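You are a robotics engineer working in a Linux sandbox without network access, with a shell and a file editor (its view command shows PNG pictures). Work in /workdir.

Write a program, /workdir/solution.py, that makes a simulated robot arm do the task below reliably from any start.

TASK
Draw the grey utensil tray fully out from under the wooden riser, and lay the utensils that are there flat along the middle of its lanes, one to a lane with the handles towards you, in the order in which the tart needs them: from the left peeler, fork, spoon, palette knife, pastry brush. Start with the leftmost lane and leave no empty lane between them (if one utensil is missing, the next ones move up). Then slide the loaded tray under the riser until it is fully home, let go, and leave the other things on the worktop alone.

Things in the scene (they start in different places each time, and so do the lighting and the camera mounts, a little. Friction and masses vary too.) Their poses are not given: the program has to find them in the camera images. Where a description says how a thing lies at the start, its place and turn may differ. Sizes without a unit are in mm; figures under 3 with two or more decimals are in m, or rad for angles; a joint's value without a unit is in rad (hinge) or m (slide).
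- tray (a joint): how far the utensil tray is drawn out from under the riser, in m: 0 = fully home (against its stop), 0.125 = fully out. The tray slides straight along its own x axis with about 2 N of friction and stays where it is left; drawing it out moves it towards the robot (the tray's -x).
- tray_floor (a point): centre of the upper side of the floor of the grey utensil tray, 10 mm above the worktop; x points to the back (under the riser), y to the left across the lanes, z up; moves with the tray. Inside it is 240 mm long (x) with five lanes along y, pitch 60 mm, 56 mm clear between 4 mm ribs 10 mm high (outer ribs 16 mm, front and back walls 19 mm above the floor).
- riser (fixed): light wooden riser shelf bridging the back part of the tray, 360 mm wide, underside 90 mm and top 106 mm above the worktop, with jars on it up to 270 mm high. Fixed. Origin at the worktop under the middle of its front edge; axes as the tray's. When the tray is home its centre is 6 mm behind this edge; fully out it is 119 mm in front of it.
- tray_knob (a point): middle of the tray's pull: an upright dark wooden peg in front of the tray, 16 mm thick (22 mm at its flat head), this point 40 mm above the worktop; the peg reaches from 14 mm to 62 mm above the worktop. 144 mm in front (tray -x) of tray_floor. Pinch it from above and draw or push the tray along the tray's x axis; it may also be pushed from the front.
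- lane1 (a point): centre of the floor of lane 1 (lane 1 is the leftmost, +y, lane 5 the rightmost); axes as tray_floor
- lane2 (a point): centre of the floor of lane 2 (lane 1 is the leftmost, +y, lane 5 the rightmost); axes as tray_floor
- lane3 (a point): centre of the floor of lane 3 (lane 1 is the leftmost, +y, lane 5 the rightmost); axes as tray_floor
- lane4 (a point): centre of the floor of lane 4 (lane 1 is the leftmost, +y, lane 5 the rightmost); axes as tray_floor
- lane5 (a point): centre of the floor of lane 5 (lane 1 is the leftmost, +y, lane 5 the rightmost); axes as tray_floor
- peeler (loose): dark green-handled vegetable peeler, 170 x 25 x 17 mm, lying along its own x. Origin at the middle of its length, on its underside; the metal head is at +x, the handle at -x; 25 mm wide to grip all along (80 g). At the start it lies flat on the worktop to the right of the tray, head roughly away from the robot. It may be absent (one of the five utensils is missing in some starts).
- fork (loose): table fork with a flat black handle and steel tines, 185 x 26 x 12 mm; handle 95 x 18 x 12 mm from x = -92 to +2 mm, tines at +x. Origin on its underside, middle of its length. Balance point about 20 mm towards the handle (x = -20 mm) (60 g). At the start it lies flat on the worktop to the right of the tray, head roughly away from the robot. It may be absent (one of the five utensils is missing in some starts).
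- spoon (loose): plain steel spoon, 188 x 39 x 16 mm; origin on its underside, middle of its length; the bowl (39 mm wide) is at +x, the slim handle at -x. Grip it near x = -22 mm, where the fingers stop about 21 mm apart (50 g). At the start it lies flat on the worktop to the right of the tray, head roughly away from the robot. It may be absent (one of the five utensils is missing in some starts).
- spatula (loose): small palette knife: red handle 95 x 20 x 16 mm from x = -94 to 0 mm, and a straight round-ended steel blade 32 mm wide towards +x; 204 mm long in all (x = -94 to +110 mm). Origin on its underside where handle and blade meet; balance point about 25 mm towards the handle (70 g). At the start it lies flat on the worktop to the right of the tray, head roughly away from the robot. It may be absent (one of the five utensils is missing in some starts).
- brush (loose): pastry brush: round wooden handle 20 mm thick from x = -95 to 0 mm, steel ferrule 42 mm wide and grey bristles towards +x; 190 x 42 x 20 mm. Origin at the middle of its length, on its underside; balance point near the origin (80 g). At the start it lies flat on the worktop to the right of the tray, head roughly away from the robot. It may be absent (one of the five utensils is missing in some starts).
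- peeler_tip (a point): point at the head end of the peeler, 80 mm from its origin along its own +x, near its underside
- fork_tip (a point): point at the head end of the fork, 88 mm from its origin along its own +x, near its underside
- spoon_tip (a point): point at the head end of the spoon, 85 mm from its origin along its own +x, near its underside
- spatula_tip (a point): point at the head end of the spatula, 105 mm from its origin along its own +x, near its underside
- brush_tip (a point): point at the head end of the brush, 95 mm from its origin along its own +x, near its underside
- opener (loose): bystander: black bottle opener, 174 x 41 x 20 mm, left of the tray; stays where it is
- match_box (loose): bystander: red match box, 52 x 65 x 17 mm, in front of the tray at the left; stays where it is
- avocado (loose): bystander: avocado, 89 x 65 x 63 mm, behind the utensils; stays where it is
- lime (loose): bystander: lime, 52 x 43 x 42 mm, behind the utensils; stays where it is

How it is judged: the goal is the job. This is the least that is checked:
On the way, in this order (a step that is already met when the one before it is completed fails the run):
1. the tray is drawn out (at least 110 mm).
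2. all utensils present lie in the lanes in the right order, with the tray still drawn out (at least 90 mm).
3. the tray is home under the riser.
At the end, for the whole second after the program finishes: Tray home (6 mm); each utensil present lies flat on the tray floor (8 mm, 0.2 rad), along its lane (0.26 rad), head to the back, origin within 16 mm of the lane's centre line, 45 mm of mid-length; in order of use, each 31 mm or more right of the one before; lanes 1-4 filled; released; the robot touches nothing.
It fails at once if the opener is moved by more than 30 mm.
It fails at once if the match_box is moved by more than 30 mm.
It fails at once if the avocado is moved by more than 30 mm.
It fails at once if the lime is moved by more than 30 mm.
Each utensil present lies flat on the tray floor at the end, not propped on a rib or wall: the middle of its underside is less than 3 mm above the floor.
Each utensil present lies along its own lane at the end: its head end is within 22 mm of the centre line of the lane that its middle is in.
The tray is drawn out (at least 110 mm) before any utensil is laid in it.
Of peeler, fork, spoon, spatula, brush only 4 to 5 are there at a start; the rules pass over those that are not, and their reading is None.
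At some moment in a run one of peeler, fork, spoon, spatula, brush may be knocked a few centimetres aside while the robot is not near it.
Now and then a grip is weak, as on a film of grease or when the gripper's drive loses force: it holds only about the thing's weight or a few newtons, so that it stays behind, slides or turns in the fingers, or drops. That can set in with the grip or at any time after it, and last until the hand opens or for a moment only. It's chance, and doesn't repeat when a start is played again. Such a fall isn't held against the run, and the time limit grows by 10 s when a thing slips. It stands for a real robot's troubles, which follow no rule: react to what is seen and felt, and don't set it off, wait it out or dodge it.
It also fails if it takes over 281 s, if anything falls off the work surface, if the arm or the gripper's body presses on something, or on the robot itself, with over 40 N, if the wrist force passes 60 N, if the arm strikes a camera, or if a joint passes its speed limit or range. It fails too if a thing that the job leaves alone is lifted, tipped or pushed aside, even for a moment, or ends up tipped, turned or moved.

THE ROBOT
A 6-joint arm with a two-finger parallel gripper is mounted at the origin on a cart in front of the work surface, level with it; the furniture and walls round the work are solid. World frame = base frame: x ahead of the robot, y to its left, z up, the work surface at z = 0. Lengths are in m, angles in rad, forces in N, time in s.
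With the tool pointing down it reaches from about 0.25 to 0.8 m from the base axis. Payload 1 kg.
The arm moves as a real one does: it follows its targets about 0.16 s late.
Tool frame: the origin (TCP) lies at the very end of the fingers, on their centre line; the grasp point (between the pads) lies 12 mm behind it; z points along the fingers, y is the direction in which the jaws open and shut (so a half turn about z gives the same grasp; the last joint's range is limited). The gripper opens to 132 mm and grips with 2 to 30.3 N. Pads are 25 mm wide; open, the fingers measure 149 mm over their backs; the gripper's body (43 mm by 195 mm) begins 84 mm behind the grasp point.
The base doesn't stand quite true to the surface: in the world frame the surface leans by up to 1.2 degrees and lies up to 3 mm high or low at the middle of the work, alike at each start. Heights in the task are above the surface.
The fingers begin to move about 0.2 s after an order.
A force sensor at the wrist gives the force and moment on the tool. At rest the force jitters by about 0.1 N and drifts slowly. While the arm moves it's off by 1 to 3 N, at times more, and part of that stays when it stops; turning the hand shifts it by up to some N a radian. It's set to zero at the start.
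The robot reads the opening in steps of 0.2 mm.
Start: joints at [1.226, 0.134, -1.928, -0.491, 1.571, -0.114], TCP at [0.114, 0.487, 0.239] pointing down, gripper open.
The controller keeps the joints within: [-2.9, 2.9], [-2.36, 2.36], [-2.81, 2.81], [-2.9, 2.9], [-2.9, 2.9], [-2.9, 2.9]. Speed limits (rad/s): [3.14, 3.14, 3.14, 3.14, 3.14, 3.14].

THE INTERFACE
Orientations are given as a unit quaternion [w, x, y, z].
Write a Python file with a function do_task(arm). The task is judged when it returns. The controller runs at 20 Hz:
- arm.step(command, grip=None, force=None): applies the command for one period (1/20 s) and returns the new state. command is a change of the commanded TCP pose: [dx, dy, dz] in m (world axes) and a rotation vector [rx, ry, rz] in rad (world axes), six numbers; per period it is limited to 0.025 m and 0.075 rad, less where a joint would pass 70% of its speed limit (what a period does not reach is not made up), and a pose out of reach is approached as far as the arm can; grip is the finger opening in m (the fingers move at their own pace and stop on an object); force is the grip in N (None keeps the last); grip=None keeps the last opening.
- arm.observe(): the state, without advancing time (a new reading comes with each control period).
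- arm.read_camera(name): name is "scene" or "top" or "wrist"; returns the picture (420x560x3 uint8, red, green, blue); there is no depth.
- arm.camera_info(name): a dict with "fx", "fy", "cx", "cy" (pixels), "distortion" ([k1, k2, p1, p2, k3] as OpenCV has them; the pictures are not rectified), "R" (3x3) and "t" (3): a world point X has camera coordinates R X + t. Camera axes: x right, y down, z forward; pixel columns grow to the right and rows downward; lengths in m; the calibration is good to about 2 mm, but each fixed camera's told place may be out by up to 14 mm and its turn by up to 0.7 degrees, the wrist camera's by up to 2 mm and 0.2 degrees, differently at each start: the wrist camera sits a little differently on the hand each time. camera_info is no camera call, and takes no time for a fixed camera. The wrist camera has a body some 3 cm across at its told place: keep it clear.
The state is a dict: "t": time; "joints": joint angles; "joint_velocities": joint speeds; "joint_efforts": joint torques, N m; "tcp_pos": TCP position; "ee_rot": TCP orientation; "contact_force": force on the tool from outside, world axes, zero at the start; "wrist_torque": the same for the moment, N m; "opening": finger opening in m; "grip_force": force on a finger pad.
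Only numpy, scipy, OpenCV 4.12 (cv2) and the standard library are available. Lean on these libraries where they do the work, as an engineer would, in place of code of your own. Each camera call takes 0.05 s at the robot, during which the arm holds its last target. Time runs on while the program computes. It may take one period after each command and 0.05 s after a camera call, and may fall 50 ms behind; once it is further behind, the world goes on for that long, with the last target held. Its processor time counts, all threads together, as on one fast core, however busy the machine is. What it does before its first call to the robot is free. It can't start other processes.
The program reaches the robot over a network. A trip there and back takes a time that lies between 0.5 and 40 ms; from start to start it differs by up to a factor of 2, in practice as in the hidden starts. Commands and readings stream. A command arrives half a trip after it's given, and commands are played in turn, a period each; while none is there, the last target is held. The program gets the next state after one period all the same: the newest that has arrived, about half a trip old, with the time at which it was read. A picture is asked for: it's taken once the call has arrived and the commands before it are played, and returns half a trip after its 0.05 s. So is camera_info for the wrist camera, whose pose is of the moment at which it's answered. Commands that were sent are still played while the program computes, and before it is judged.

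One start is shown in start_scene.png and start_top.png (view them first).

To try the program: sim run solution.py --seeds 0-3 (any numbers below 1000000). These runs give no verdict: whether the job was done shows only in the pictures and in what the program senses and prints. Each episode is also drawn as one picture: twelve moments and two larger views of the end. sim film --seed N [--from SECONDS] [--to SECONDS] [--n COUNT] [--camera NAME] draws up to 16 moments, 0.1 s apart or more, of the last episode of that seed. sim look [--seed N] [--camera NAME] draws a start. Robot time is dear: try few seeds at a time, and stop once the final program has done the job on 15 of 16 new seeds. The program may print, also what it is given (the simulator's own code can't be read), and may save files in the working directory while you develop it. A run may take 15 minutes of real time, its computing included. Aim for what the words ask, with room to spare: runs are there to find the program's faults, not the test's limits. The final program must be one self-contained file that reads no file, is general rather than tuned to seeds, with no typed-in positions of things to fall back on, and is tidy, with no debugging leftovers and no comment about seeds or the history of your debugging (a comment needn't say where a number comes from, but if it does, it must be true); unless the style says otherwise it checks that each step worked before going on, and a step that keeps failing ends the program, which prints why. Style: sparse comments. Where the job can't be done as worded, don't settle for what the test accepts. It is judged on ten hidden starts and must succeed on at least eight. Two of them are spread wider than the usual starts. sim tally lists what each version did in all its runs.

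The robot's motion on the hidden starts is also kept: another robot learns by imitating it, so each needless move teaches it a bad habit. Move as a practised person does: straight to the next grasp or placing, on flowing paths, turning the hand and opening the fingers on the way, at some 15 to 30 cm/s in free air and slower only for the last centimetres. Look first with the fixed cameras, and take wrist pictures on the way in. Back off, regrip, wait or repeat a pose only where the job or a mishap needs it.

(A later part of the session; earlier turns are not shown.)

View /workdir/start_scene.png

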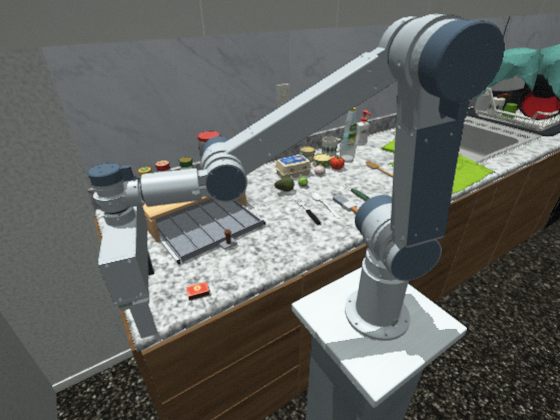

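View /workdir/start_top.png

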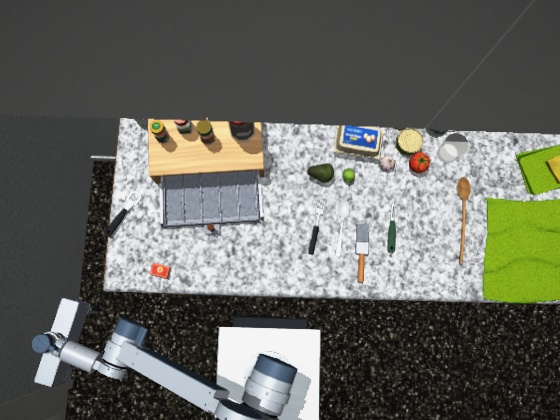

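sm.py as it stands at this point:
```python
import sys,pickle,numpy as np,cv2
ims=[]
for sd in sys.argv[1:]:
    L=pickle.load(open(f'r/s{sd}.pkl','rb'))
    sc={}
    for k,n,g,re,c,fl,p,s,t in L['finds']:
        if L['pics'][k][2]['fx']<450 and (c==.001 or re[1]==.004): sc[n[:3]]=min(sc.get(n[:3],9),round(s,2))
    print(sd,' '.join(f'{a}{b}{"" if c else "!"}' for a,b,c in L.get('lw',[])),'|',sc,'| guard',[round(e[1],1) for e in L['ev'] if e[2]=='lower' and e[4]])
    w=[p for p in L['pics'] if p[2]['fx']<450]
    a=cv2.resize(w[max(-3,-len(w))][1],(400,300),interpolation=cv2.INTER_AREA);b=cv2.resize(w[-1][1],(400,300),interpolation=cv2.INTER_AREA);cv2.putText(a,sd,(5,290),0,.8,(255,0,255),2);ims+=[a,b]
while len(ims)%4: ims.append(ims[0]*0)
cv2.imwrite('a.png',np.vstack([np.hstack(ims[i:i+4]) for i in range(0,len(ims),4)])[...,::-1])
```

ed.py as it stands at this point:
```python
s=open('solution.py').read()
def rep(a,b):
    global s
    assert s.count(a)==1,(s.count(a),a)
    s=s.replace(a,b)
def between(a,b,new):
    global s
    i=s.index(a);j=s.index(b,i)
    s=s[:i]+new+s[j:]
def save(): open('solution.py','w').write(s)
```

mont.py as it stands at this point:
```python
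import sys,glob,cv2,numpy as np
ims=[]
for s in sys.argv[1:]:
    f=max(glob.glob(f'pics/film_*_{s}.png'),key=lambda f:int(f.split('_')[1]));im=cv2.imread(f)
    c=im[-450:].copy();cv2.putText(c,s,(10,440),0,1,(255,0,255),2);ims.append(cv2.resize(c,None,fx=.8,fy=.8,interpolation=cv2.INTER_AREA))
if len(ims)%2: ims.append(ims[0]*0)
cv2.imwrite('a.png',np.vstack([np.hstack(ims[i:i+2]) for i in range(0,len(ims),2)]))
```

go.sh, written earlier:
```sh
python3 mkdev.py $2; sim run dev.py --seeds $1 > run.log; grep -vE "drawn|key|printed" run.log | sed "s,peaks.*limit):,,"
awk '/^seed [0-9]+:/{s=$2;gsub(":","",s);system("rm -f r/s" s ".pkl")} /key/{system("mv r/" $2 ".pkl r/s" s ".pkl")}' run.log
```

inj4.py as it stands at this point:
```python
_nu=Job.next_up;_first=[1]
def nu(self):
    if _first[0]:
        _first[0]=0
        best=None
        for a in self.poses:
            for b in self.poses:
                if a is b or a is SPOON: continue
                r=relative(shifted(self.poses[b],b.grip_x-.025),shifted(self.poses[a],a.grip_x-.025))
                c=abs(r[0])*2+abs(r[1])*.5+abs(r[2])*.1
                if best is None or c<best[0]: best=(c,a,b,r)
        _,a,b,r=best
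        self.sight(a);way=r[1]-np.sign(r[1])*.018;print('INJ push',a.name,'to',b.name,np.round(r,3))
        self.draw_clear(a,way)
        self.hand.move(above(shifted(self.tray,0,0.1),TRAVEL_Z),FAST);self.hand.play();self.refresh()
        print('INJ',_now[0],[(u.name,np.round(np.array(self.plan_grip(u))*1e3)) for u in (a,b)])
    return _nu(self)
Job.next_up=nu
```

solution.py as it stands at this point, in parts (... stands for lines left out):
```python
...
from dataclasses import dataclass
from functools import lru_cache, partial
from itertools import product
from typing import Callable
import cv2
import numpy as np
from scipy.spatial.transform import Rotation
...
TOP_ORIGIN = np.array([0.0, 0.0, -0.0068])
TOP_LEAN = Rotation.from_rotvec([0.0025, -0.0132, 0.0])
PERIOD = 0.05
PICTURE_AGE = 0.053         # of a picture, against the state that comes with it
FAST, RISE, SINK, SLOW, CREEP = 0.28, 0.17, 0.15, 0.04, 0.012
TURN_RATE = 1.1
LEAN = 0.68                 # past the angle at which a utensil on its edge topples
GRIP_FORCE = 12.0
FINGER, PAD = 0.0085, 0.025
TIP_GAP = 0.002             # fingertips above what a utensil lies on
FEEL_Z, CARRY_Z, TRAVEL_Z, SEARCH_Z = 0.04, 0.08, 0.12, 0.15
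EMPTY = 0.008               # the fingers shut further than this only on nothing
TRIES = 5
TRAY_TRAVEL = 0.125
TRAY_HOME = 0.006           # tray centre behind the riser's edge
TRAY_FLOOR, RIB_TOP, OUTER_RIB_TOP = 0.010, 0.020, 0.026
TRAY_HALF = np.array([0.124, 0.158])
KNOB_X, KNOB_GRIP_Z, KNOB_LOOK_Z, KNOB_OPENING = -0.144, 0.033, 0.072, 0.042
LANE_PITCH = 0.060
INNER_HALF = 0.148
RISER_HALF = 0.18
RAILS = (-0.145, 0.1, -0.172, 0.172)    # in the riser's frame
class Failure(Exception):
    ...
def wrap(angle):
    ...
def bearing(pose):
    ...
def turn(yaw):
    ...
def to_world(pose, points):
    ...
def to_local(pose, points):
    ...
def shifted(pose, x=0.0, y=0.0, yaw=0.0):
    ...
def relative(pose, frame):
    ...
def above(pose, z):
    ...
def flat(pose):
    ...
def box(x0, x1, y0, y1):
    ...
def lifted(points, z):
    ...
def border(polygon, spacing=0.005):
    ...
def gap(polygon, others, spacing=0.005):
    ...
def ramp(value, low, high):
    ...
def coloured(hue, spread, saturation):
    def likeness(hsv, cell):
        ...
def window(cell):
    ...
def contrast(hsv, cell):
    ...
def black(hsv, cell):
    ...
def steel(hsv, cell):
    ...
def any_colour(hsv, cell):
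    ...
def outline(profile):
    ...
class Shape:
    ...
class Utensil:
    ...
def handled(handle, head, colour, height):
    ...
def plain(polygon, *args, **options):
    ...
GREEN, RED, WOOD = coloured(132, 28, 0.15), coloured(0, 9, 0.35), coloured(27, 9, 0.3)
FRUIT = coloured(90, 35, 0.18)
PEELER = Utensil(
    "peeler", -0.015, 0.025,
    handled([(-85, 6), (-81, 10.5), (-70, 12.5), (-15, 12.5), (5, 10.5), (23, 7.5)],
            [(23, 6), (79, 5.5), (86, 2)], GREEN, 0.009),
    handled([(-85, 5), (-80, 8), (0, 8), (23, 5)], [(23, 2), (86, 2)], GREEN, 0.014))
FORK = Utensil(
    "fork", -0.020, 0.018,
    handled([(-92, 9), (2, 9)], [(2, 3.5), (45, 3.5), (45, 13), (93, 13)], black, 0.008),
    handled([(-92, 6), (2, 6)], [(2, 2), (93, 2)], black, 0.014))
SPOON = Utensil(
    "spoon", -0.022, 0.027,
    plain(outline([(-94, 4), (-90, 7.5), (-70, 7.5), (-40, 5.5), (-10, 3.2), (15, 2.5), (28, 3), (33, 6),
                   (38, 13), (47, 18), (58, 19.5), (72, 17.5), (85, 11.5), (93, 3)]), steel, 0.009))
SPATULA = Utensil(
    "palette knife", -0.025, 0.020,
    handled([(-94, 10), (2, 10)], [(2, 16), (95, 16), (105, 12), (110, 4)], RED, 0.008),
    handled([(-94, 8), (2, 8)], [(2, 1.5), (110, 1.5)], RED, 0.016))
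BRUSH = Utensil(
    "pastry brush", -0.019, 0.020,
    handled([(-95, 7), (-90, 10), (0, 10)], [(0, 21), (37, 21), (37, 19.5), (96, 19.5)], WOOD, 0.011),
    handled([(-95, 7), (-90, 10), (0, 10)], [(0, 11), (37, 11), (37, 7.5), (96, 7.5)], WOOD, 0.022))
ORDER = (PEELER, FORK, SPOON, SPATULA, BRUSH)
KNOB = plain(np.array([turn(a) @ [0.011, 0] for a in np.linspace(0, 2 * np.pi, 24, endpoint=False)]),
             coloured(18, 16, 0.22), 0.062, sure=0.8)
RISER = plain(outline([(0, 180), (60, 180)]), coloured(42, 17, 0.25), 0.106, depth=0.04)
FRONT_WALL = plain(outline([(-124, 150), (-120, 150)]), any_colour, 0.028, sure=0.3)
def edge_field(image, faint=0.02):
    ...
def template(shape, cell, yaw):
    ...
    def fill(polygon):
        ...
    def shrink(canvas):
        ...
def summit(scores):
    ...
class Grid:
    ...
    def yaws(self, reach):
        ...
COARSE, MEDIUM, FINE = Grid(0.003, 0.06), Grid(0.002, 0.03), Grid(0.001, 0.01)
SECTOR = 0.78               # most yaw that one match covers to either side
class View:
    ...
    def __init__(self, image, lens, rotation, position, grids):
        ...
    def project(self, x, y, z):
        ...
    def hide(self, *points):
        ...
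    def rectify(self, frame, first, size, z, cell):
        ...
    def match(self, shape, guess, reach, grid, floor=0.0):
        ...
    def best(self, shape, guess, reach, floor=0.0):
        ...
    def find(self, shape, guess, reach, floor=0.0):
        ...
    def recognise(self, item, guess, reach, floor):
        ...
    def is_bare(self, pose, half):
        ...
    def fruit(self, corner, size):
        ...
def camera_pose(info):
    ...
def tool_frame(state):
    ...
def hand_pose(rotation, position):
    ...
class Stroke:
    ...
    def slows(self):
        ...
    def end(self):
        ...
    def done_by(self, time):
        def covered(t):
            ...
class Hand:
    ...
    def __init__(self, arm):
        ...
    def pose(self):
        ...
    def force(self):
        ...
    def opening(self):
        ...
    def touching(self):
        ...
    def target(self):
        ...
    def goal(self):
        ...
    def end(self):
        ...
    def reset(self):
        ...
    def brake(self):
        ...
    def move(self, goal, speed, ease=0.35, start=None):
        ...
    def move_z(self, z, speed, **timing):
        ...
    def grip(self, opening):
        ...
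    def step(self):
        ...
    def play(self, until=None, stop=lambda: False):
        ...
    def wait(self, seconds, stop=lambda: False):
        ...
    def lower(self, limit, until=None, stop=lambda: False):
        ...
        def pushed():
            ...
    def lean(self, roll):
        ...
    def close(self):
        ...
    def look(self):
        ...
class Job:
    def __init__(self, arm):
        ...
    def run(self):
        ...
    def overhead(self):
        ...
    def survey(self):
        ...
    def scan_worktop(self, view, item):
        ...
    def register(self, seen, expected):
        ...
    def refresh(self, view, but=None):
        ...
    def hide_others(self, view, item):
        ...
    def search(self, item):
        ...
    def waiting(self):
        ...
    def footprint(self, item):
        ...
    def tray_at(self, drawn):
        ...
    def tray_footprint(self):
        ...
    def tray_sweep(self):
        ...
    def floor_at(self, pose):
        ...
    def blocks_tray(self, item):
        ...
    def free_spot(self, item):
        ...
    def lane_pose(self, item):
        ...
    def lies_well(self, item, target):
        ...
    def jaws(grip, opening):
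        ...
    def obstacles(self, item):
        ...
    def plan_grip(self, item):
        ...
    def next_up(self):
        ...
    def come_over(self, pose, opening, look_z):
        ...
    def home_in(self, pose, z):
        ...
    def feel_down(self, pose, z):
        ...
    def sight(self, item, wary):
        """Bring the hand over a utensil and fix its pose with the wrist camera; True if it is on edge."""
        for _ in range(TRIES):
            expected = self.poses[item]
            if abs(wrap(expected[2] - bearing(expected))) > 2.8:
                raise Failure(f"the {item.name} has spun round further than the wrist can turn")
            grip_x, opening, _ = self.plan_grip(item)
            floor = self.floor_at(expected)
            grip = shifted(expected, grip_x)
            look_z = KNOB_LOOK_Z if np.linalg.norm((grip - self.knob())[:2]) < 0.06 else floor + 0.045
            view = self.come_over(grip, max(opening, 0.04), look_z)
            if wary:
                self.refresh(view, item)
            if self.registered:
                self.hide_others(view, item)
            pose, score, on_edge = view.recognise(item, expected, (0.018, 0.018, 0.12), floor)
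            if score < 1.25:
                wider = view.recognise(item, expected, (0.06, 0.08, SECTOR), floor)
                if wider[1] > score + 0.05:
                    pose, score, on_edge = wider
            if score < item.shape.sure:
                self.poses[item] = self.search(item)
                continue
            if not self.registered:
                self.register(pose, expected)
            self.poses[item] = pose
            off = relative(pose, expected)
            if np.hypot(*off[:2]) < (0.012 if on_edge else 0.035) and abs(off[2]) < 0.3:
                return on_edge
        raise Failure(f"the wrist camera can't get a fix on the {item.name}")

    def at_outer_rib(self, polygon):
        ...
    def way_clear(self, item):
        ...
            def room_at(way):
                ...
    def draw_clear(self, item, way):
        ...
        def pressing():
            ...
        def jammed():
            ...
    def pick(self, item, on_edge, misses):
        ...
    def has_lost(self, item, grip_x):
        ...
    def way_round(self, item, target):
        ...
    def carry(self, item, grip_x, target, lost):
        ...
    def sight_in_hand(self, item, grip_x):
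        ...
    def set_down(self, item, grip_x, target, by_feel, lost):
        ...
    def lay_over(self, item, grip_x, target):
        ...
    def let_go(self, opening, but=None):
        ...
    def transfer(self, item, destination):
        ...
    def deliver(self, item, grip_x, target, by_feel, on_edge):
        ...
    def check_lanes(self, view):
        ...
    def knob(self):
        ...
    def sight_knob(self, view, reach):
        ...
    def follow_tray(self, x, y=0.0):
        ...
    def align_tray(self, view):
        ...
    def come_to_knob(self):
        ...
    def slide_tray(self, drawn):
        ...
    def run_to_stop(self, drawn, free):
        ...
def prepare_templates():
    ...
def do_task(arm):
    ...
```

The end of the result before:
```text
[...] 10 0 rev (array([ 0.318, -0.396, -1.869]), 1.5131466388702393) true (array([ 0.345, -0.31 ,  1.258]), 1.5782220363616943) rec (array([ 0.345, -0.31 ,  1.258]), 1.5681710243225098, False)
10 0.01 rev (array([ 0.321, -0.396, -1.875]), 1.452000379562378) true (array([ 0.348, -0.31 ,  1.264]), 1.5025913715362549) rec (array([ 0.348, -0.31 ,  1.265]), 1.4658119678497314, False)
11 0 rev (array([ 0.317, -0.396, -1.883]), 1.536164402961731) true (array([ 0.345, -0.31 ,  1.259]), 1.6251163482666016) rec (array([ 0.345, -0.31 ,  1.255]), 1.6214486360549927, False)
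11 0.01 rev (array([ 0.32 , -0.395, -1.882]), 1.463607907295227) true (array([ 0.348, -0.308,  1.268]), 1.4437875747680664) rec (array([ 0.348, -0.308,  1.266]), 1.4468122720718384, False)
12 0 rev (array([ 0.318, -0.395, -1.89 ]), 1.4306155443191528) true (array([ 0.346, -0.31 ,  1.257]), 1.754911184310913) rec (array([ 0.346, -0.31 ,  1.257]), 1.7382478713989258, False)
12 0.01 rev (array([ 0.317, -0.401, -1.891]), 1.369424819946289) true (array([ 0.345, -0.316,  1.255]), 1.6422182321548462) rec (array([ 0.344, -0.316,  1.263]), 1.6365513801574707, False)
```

```bash
cd /workdir && sed -i 's/self.sight(a)/self.sight(a,False)/; s/self.refresh()/self.refresh(self.overhead())/' inj4.py && bash go.sh 35 inj4.py; bash go.sh 102; python3 sm.py 35 102; sim tally | tail -3; for s in 35 102; do echo == $s; python3 an.py $s e | grep -v -E "lower|let_go|in_hand|close" | cut -c1-90; done
```

View /workdir/a.png

```text
seed 35: ran (67.81 s, 3.13 s of it while the program computed)
   {'wrist_N': 23.69, 'joint_speed': 0.41}
    INJ push peeler to pastry brush [0.03  0.247 0.099]
    INJ 24.2333 [('peeler', array([-15.,  43., -14.])), ('pastry brush', array([-19.,  38., -13.]))]
1 run
seed 102: ran (50.78 s, 1.05 s of it while the program computed)
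   {'wrist_N': 25.06, 'joint_speed': 0.3}
    lost hold of the palette knife
1 run
35 for[0, 0, 10] spo[0, 0, -5] pee[0, 0, 7] pas[-1, 0, 8] | {'kno': 1.56, 'wal': 0.82, 'pee': 1.61, 'for': 0.25, 'Efo': 0.13, 'spo': 1.13, 'pas': 1.39} | guard [12.0]
102 pee[-1, 0, 8] pal[-2, 0, 12] spo[0, 0, -1] for[0, 0, 3] | {'kno': 1.23, 'wal': 0.87, 'pee': 1.68, 'pal': 1.62, 'spo': 1.28, 'for': 1.57} | guard []
version 23, dev.py: 1 runs, on seeds 35; peak wrist force 24 N, highest fall 0 mm, largest shift of a thing to be left alone 0 mm
version 24, dev.py: 1 runs, on seeds 102; peak wrist force 25 N, highest fall 0 mm, largest shift of a thing to be left alone 0 mm
The program as it stands hasn't run.
== 35
0.00-0.00 survey -> None
3.23-6.89 slide_tray 0.125 -> None
4.74-6.09 run_to_stop 0.125 [-0.8204  0.3629 -0.2547] -> True
6.89-9.62 sight peeler False -> False
9.62-22.38 draw_clear peeler 0.228738311921198 -> None
24.23-31.68 sight fork -> False
27.20-28.44 search fork -> [ 0.3472 -0.3102  1.28  ]
31.68-33.40 pick fork False 0 -> (-0.02, False)
33.40-36.20 carry fork -0.02 [0.4443 0.2156 0.1086] -> False
36.20-37.32 set_down fork -0.02 [0.4443 0.2156 0.1086] False -> None
38.18-40.28 sight spoon -> False
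40.28-42.22 pick spoon False 0 -> (-0.07, False)
42.22-44.12 carry spoon -0.07 [0.4518 0.1561 0.1086] -> False
44.12-45.24 set_down spoon -0.07 [0.4518 0.1561 0.1086] False -> None
46.11-47.98 sight peeler -> False
47.98-49.69 pick peeler False 0 -> (-0.015, False)
49.69-52.09 carry peeler -0.015 [0.4378 0.2753 0.1086] -> False
52.09-53.21 set_down peeler -0.015 [0.4378 0.2753 0.1086] False -> None
54.08-56.09 sight pastry brush -> False
56.09-57.81 pick pastry brush False 0 -> (-0.019, False)
57.81-59.31 carry pastry brush -0.019 [0.4573 0.0963 0.1086] -> False
59.31-60.42 set_down pastry brush -0.019 [0.4573 0.0963 0.1086] False -> None
62.49-66.37 slide_tray 0.0 -> None
63.67-65.07 run_to_stop 0.0 [-0.4869 -0.1553 -0.4373] -> True
== 102
0.00-0.00 survey -> None
3.25-6.78 slide_tray 0.125 -> None
4.77-6.02 run_to_stop 0.125 [ 1.0511  0.2365 -0.5548] -> True
6.78-9.49 sight peeler -> False
9.49-11.21 pick peeler False 0 -> (-0.015, False)
11.21-14.36 carry peeler -0.015 [ 0.4664  0.2445 -0.049 ] -> False
14.36-15.48 set_down peeler -0.015 [ 0.4664  0.2445 -0.049 ] False -> None
16.35-19.18 sight palette knife -> False
19.18-20.89 pick palette knife False 0 -> (-0.025, False)
20.89-21.39 carry palette knife -0.025 [ 0.4501  0.0651 -0.049 ] -> False
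21.39-22.24 sight palette knife -> False
22.24-23.96 pick palette knife False 0 -> (-0.025, False)
23.96-26.61 carry palette knife -0.025 [ 0.4501  0.0651 -0.049 ] -> False
26.61-27.73 set_down palette knife -0.025 [ 0.4501  0.0651 -0.049 ] False -> None
28.60-30.48 sight spoon -> False
30.48-32.24 pick spoon False 0 -> (-0.057999999999999996, False)
32.24-34.39 carry spoon -0.057999999999999996 [ 0.4615  0.1246 -0.049 ] -> False
34.39-35.51 set_down spoon -0.057999999999999996 [ 0.4615  0.1246 -0.049 ] False -> None
36.38-38.30 sight fork -> False
38.30-40.02 pick fork False 0 -> (-0.02, False)
40.02-42.33 carry fork -0.02 [ 0.4635  0.1846 -0.049 ] -> False
42.33-43.44 set_down fork -0.02 [ 0.4635  0.1846 -0.049 ] False -> None
45.51-49.33 slide_tray 0.0 -> None
46.68-48.03 run_to_stop 0.0 [-0.1505  0.3321 -0.5847] -> True
```

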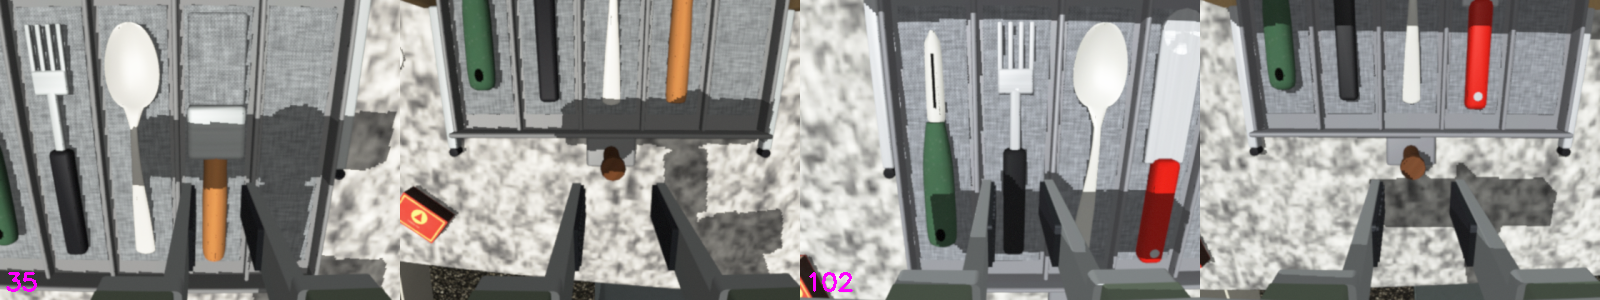

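```bash
cd /workdir && cat > inj5.py <<'E'
_pk=Job.pick;_seen=set()
def pk(self,item,oe,m):
    if item in (BRUSH,PEELER) and item not in _seen:
        _seen.add(item);self.poses[item]=shifted(self.poses[item],0,(item.width+.018)/2+.004);print('INJ offset',item.name,_now[0])
    return _pk(self,item,oe,m)
Job.pick=pk
_cl=Job.check_lanes;_n=[0]
def cl(self,v):
    r=_cl(self,v);_n[0]+=1
    if _n[0]==2: self.laid.remove(FORK);print('INJ reopen');return False
    return r
Job.check_lanes=cl
E
bash go.sh 32 inj5.py; python3 sm.py 32; sim tally | tail -2; python3 an.py 32 e | grep -v -E "lower|let_go|in_hand|close" | cut -c1-90
```

```text
seed 32: ran (74.73 s, 1.7 s of it while the program computed)
   {'wrist_N': 30.09, 'joint_speed': 0.28}
    INJ offset peeler 9.6833
    missed the peeler
    INJ offset pastry brush 49.0167
    missed the pastry brush
    INJ reopen
1 run
32 pee[-2, 0, -33] for[0, 0, -5] spo[0, 0, 0] pal[-3, 0, 0] pas[-3, 0, -6] for[0, 1, -5] | {'kno': 1.47, 'wal': 0.85, 'pee': 1.4, 'for': 0.07, 'pal': 0.67, 'pas': 1.56, 'spo': 1.28, 'Epe': 1.27} | guard [10.8, 50.1]
version 25, dev.py: 1 runs, on seeds 32; peak wrist force 30 N, highest fall 0 mm, largest shift of a thing to be left alone 0 mm
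The program as it stands hasn't run.
0.00-0.00 survey -> None
3.11-6.72 slide_tray 0.125 -> None
4.62-5.92 run_to_stop 0.125 [-0.0825  0.2251  0.3219] -> True
6.72-9.68 sight peeler -> False
9.68-11.40 pick peeler False 0 -> (None, False)
11.66-12.81 sight peeler -> False
12.81-15.19 pick peeler False 1 -> (-0.015, False)
15.19-18.64 carry peeler -0.015 [ 0.484   0.3124 -0.0563] -> False
18.64-19.76 set_down peeler -0.015 [ 0.484   0.3124 -0.0563] False -> None
20.66-22.82 sight fork -> False
22.82-24.53 pick fork False 0 -> (-0.02, False)
24.53-26.63 carry fork -0.02 [ 0.4806  0.2525 -0.0563] -> False
26.63-27.75 set_down fork -0.02 [ 0.4806  0.2525 -0.0563] False -> None
28.62-30.98 sight spoon -> False
30.98-32.70 pick spoon False 0 -> (-0.022, False)
32.70-35.00 carry spoon -0.022 [ 0.4782  0.1925 -0.0563] -> False
35.00-36.12 set_down spoon -0.022 [ 0.4782  0.1925 -0.0563] False -> None
36.98-40.10 sight palette knife -> False
40.10-41.82 pick palette knife False 0 -> (-0.025, False)
41.82-44.87 carry palette knife -0.025 [ 0.4664  0.1331 -0.0563] -> False
44.87-45.98 set_down palette knife -0.025 [ 0.4664  0.1331 -0.0563] False -> None
46.85-49.02 sight pastry brush -> False
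49.02-50.63 pick pastry brush False 0 -> (None, False)
50.93-52.03 sight pastry brush -> False
52.03-53.95 pick pastry brush False 1 -> (-0.019, False)
53.95-56.05 carry pastry brush -0.019 [ 0.4705  0.0728 -0.0563] -> False
56.05-57.17 set_down pastry brush -0.019 [ 0.4705  0.0728 -0.0563] False -> None
59.33-63.20 slide_tray 0.0 -> None
60.50-61.90 run_to_stop 0.0 [-0.267   0.7732 -0.8058] -> True
63.87-67.15 slide_tray 0.125 -> None
65.03-66.38 run_to_stop 0.125 [ 0.0414  0.0576 -0.4801] -> True
67.15-68.32 sight fork -> False
69.48-73.30 slide_tray 0.0 -> None
70.65-72.00 run_to_stop 0.0 [-0.7018 -0.0629 -0.5165] -> True
```

```bash
cd /workdir && python3 an.py 32 f | awk '$2>9 && $2<21' | cut -c1-120; python3 an.py 32 s 12.7 15.3 | cut -c1-140 | awk 'NR%2'; python3 an.py 32 p 9 21
```

View /workdir/a.png

```text
4 9.68 wr peeler 0.002 1.59 [ 0.4686 -0.4245  0.0901] [ -2.5  -1.8 -20.4] 10ms
4 9.68 wr peeler 0.001 1.71 [ 0.4683 -0.4244  0.0903] [-0.3  0.1  0.2] 11ms
6 12.81 wr fork 0.002 0.07 [ 0.4749 -0.1901 -0.2035] [ 80.  -80.   23.5] 90ms
6 12.81 wr fork 0.001 0.07 [ 0.4777 -0.1914 -0.1912] [ 3.  -0.8 12.4] 15ms
6 12.81 wr palette knife 0.002 0.60 [ 0.3966 -0.4889 -0.2404] [  0.3   3.3 -42.7] 91ms
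6 12.81 wr palette knife 0.001 0.67 [ 0.395  -0.4903 -0.2366] [-1.1 -1.8  3.8] 15ms
6 12.81 wr pastry brush 0.002 1.50 [ 0.4595 -0.2817 -0.26  ] [ -3.7  -1.9 -11.2] 95ms
6 12.81 wr pastry brush 0.001 1.59 [ 0.4609 -0.282  -0.2627] [ 1.4  0.  -2.7] 15ms
6 12.81 wr spoon 0.002 1.42 [ 0.4345 -0.2106 -0.182 ] [-3.9  2.6 12. ] 91ms
6 12.81 wr spoon 0.001 1.38 [ 0.4344 -0.2106 -0.2009] [ -0.1  -0.  -18.8] 15ms
6 12.81 wr peeler 0.002 1.10 [ 0.4689 -0.4168  0.1609] [  1.3 -18.   70.6] 11ms
6 12.81 wr peeler 0.001 1.40 [ 0.4689 -0.4198  0.1309] [ -0.4  -3.  -30. ] 15ms
6 12.81 wr Epeeler 0.002 1.33 [ 0.4709 -0.4217  0.09  ] [  1.8  -2.1 -40.9] 11ms
6 12.81 wr Epeeler 0.001 1.27 [ 0.4706 -0.4198  0.12  ] [-0.2  1.9 30. ] 20ms
7 18.64 wr peeler 0.002 1.47 [ 0.4938  0.3047 -0.0526] [ 9.7 -2.3  0. ] 0ms
7 18.64 wr peeler 0.001 1.51 [ 0.4909  0.3053 -0.0526] [-3.   0.5  0. ] 4ms
7 18.64 wr peeler 0.001 1.72 [ 0.4846  0.3061 -0.0626] [  0.4  -1.3 -10. ] 7ms
9 20.66 wr peeler 0.002 1.71 [ 0.4821  0.3124 -0.0878] [ -1.9  -0.1 -31.5] 14ms
9 20.66 wr peeler 0.001 1.77 [ 0.4821  0.3123 -0.0894] [ 0.  -0.1 -1.6] 15ms
12.71 [ 451.  -400.4   75.2   90.3] [ 452.9 -399.9  101.4   91.7] [0.  0.4 0.4] [-0.01  -0.003 -0.003] 42.9 0.043 0.0
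12.81 [ 451.  -400.4   60.6   90.3] [ 453.7 -401.    88.7   91.8] [ 0.4 -0.5 -0.8] [-0.007  0.001  0.004] 42.9 0.043 0.0
13.44 [ 451.2 -401.8   49.9   93. ] [ 451.9 -399.9   61.8   91.3] [ 0.1 -0.2  0.5] [0.008 0.01  0.006] 42.9 0.043 0.0
13.54 [ 452.2 -408.7   45.4  106.2] [ 451.7 -400.7   56.6   92.6] [-0.  -0.1  1.2] [ 0.    -0.018 -0.001] 42.9 0.043 0.0
13.64 [ 453.5 -417.6   43.9  123. ] [ 449.6 -401.8   46.4  100.7] [ 0.   1.3 -0.7] [0.05  0.037 0.001] 42.9 0.043 0.0
13.74 [ 454.  -421.6   38.2  130.5] [ 451.6 -410.6   43.7  113.6] [ 0.4 -0.4  0.5] [-0.02  -0.006  0.007] 42.9 0.043 0.0
13.84 [ 454.  -421.8   30.7  130.9] [ 453.8 -419.1   42.2  123.4] [-0.5 -1.1  1. ] [-0.041 -0.008  0.002] 42.9 0.043 0.0
13.94 [ 454.  -421.8   26.   130.9] [ 453.5 -421.2   35.5  127.8] [0.3 0.5 0. ] [-0.018  0.011 -0.008] 42.9 0.043 0.0
14.04 [ 454.  -421.8   23.   130.9] [ 453.1 -420.9   28.6  129.7] [ 0.6 -0.4 -0.3] [ 0.006  0.007 -0.007] 42.9 0.043 0.0
14.14 [ 454.  -421.8   19.1  130.9] [ 453.3 -421.1   24.7  130.2] [-0.4 -0.2  0. ] [-0.002 -0.    -0.002] 42.9 0.043 0.0
14.24 [ 454.  -421.8   15.1  130.9] [ 453.7 -421.7   22.   130.3] [-0.3 -0.3  0.5] [-0.01  -0.004 -0.008] 42.9 0.043 0.0
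14.34 [ 454.  -421.8   11.1  130.9] [ 453.8 -421.9   18.3  130.3] [-0.1  0.1  0.1] [-0.006 -0.001 -0.002] 42.9 0.043 0.0
14.44 [ 454.  -421.8    7.2  130.9] [ 453.8 -421.9   14.2  130.3] [-0.3 -0.4  0.2] [0.001 0.004 0.002] 42.9 0.043 0.0
14.54 [ 454.  -421.8    3.9  130.9] [ 453.7 -421.9   10.1  130.3] [ 0.1 -0.3  0.1] [ 0.003 -0.006 -0.002] 42.9 0.043 0.0
14.64 [ 454.  -421.8    2.3  130.9] [ 453.7 -421.9    6.4  130.3] [-0.1  0.  -0.2] [-0.009  0.006 -0.   ] 42.9 0.043 0.0
14.74 [ 454.  -421.8    2.   130.9] [ 453.6 -421.9    3.7  130.3] [ 0.1  0.2 -0.5] [-0.007  0.001 -0.005] 42.9 0.043 0.0
14.84 [ 454.  -421.8    2.   130.9] [ 453.6 -421.9    2.7  130.3] [ 0.1  0.1 -0.2] [0.004 0.007 0.   ] 42.9 0.0 0.0
14.94 [ 454.  -421.8    2.   130.9] [ 453.7 -422.     2.6  130.3] [-0.  -0.2 -0.1] [ 0.     0.006 -0.003] 42.9 0.0 0.0
15.04 [ 454.  -421.8    2.   130.9] [ 453.8 -422.1    2.7  130.3] [-0.1 -0.   0. ] [-0.     0.01  -0.005] 40.2 0.0 0.0
15.14 [ 454.  -421.8    2.   130.9] [ 453.8 -422.1    2.7  130.4] [-0.  -0.   0.5] [-0.008  0.042 -0.006] 25.5 0.0 11.7
15.24 [ 454.  -421.8    2.1  130.9] [ 453.8 -422.1    2.7  130.3] [-0.1  0.1  0.4] [ 0.015  0.024 -0.001] 25.5 0.0 11.7
```

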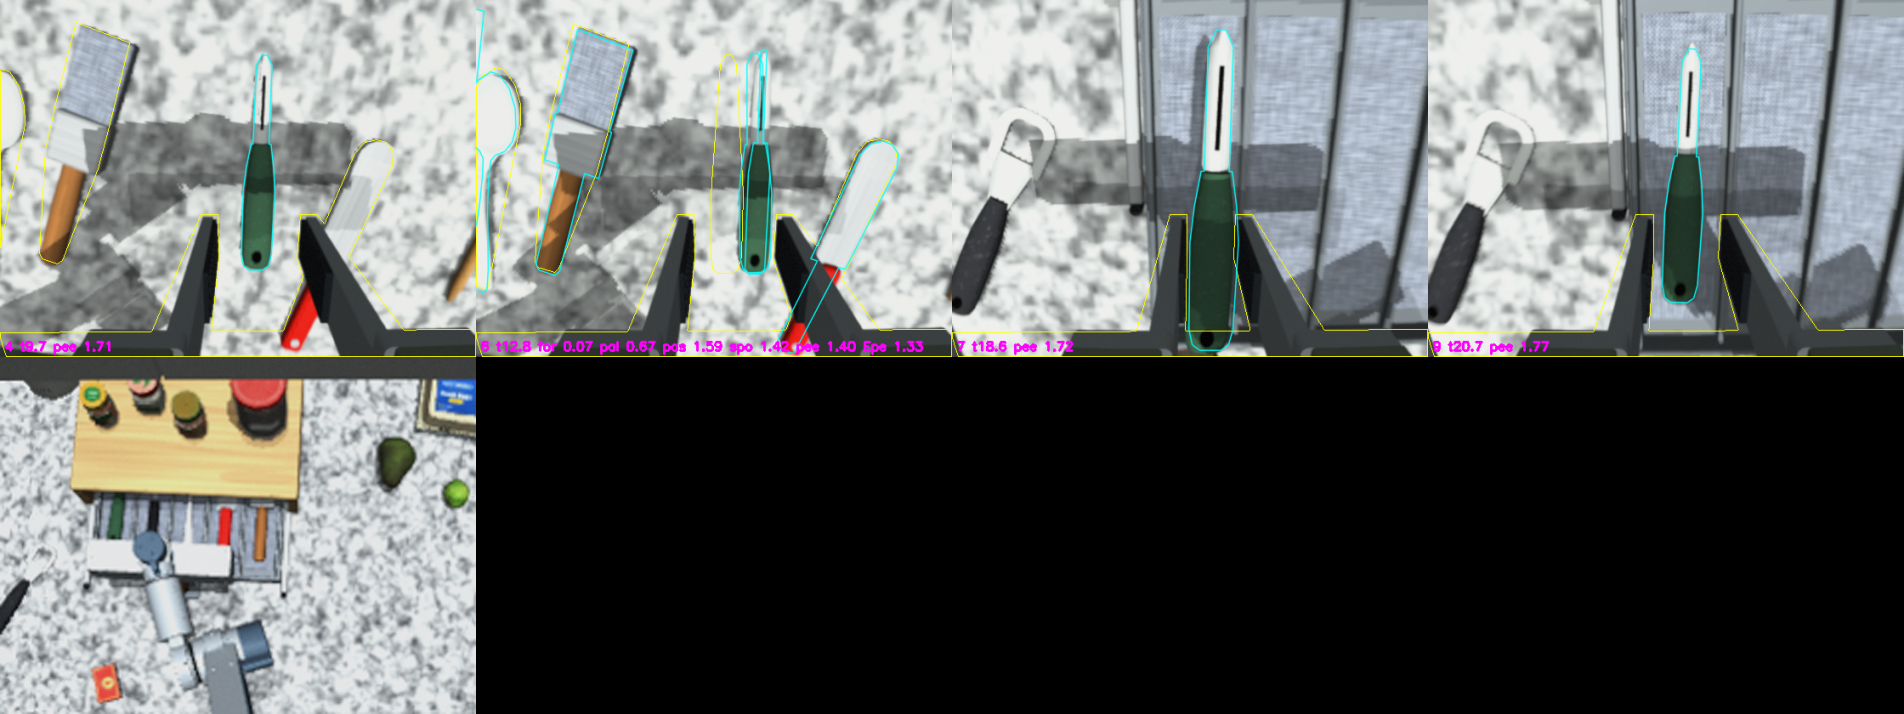

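```bash
cd /workdir && cat > e1.py <<'E'
from ed import *
rep('''            if score < 1.25:
                wider''','''            if score < 1.25 or np.linalg.norm((pose - expected)[:2]) > 0.013:
                wider''')
save()
E
python3 e1.py; awk 'length>110{print FILENAME": "FNR": "$0}' solution.py; sed -n 548,640p solution.py; md5sum solution.py; sim run solution.py --seeds 200-203 | grep -v drawn | tee fin.log; python3 mont.py 200 201 202 203; sim tally | tail -1
```

View /workdir/a.png

```text


# ---------------------------------------------------------------- the job

class Job:
    def __init__(self, arm):
        self.arm = arm
        self.hand = Hand(arm)
        self.top_lens = arm.camera_info("top")
        self.top_error = np.zeros(3)
        self.registered = False
        self.poses = {}         # of the utensils that are there
        self.laid = set()
        self.riser = self.tray = self.first_view = None

    def run(self):
        self.survey()
        for item in sorted(filter(self.blocks_tray, self.poses), key=lambda u: self.poses[u][1]):
            self.transfer(item, self.free_spot)
        self.align_tray(self.come_over(self.knob(), KNOB_OPENING, KNOB_LOOK_Z))
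        self.slide_tray(TRAY_TRAVEL)
        for _ in range(TRIES):
            while self.waiting():
                item = self.next_up()
                self.transfer(item, self.lane_pose)
                self.laid.add(item)
            if self.check_lanes(self.come_to_knob()):
                if self.check_lanes(self.slide_tray(0.0)):
                    return
                self.come_to_knob()
                self.slide_tray(TRAY_TRAVEL)
        raise Failure("the utensils don't stay in their lanes")

    # ---- what is where

    def overhead(self):
        """A picture from the top camera, with the arm masked out."""
        image = self.arm.read_camera("top")
        rotation, position = camera_pose(self.top_lens)
        view = View(image, self.top_lens, rotation, position + self.top_error, (COARSE, MEDIUM))
        hand = self.hand.pose
        wrist = to_world(flat(hand), box(-0.06, 0.06, -0.06, 0.06))
        view.hide(lifted(box(-0.1, 0.1, -0.1, 0.1), 0.5), lifted(wrist, hand[2] + 0.3))
        view.hide(lifted(to_world(flat(hand), box(-0.025, 0.025, -0.1, 0.1)), hand[2] + 0.14))
        return view

    def survey(self):
        view = self.first_view = self.overhead()
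        self.riser = view.find(RISER, np.array([0.62, 0.18, 0.0]), (0.16, 0.22, 0.36))
        if self.riser is None:
            raise Failure("the riser isn't to be seen")
        knob = view.find(KNOB, shifted(self.riser, KNOB_X - 0.05), (0.08, 0.015, 0))
        if knob is None:
            raise Failure("the tray's knob isn't to be seen")
        self.tray = shifted(knob, -KNOB_X)
        view.hide(lifted(to_world(self.tray, box(-0.13, 0.2, -0.168, 0.168)), 0.02))
        found = {item: self.scan_worktop(view, item) for item in ORDER if item is not SPOON}
        # The clearest go first, so that none is taken for another as well.
        for item in [*sorted(found, key=lambda u: -found[u][1]), SPOON]:
            self.hide_others(view, item)
            if item is SPOON:
                pose, score = self.scan_worktop(view, item)
                there = score > item.shape.sure or len(self.poses) < len(ORDER) - 1
            else:
                pose, score = view.best(item.shape, found[item][0], (0.003, 0.003, 0.06))
                there = score > item.shape.sure + 0.15
            if there:
                self.poses[item] = pose
        if len(self.poses) < len(ORDER) - 1:
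            raise Failure("fewer than four utensils are to be seen")

    def scan_worktop(self, view, item):
        """Search all of the worktop within reach to the right of the tray's middle."""
        left, right = self.tray[1] - 0.03, -0.6
        middle = np.array([0.48, (left + right) / 2, 0.0])
        return view.best(item.shape, middle, (0.18, (left - right) / 2, SECTOR))

    def register(self, seen, expected):
        """Take the top camera's offset out of all that it has placed, given one wrist sighting."""
        error = np.append((seen - expected)[:2], 0.0)
        self.top_error += error
        self.first_view.position += error
        self.riser, self.tray = self.riser + error, self.tray + error
        self.poses = {item: pose + error for item, pose in self.poses.items()}
        self.registered = True

    def refresh(self, view, but=None):
        """Follow the utensils that wait for their turn, in case one was knocked."""
        clear = view.usable.copy()
        for item in sorted(self.waiting(), key=lambda u: u is SPOON):
            if item is not but:
                pose = self.hide_others(view, item).find(item.shape, self.poses[item], (0.08, 0.08, 0.48))
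                view.usable = clear.copy()
2b6a3198883a39dfc89c230a1a162fdf  solution.py
seed 200: ran (48.98 s, 1.0 s of it while the program computed)
  peaks (forces smoothed over 0.04 s; joint_speed as a share of its limit): {'wrist_N': 22.68, 'joint_speed': 0.26}
seed 201: ran (47.49 s, 0.97 s of it while the program computed)
  peaks (forces smoothed over 0.04 s; joint_speed as a share of its limit): {'wrist_N': 20.86, 'joint_speed': 0.26}
seed 202: ran (61.88 s, 1.35 s of it while the program computed)
  peaks (forces smoothed over 0.04 s; joint_speed as a share of its limit): {'wrist_N': 23.19, 'joint_speed': 0.28}
  printed:
    the peeler has left its lane
    no room for a finger beside the peeler
seed 203: ran (49.97 s, 1.12 s of it while the program computed)
  peaks (forces smoothed over 0.04 s; joint_speed as a share of its limit): {'wrist_N': 23.52, 'joint_speed': 0.29}
  printed:
    lost hold of the pastry brush
4 run
version 26, solution.py as it stands: 4 runs, on seeds 200-203; peak wrist force 24 N, highest fall 0 mm, largest shift of a thing to be left alone 0 mm
```

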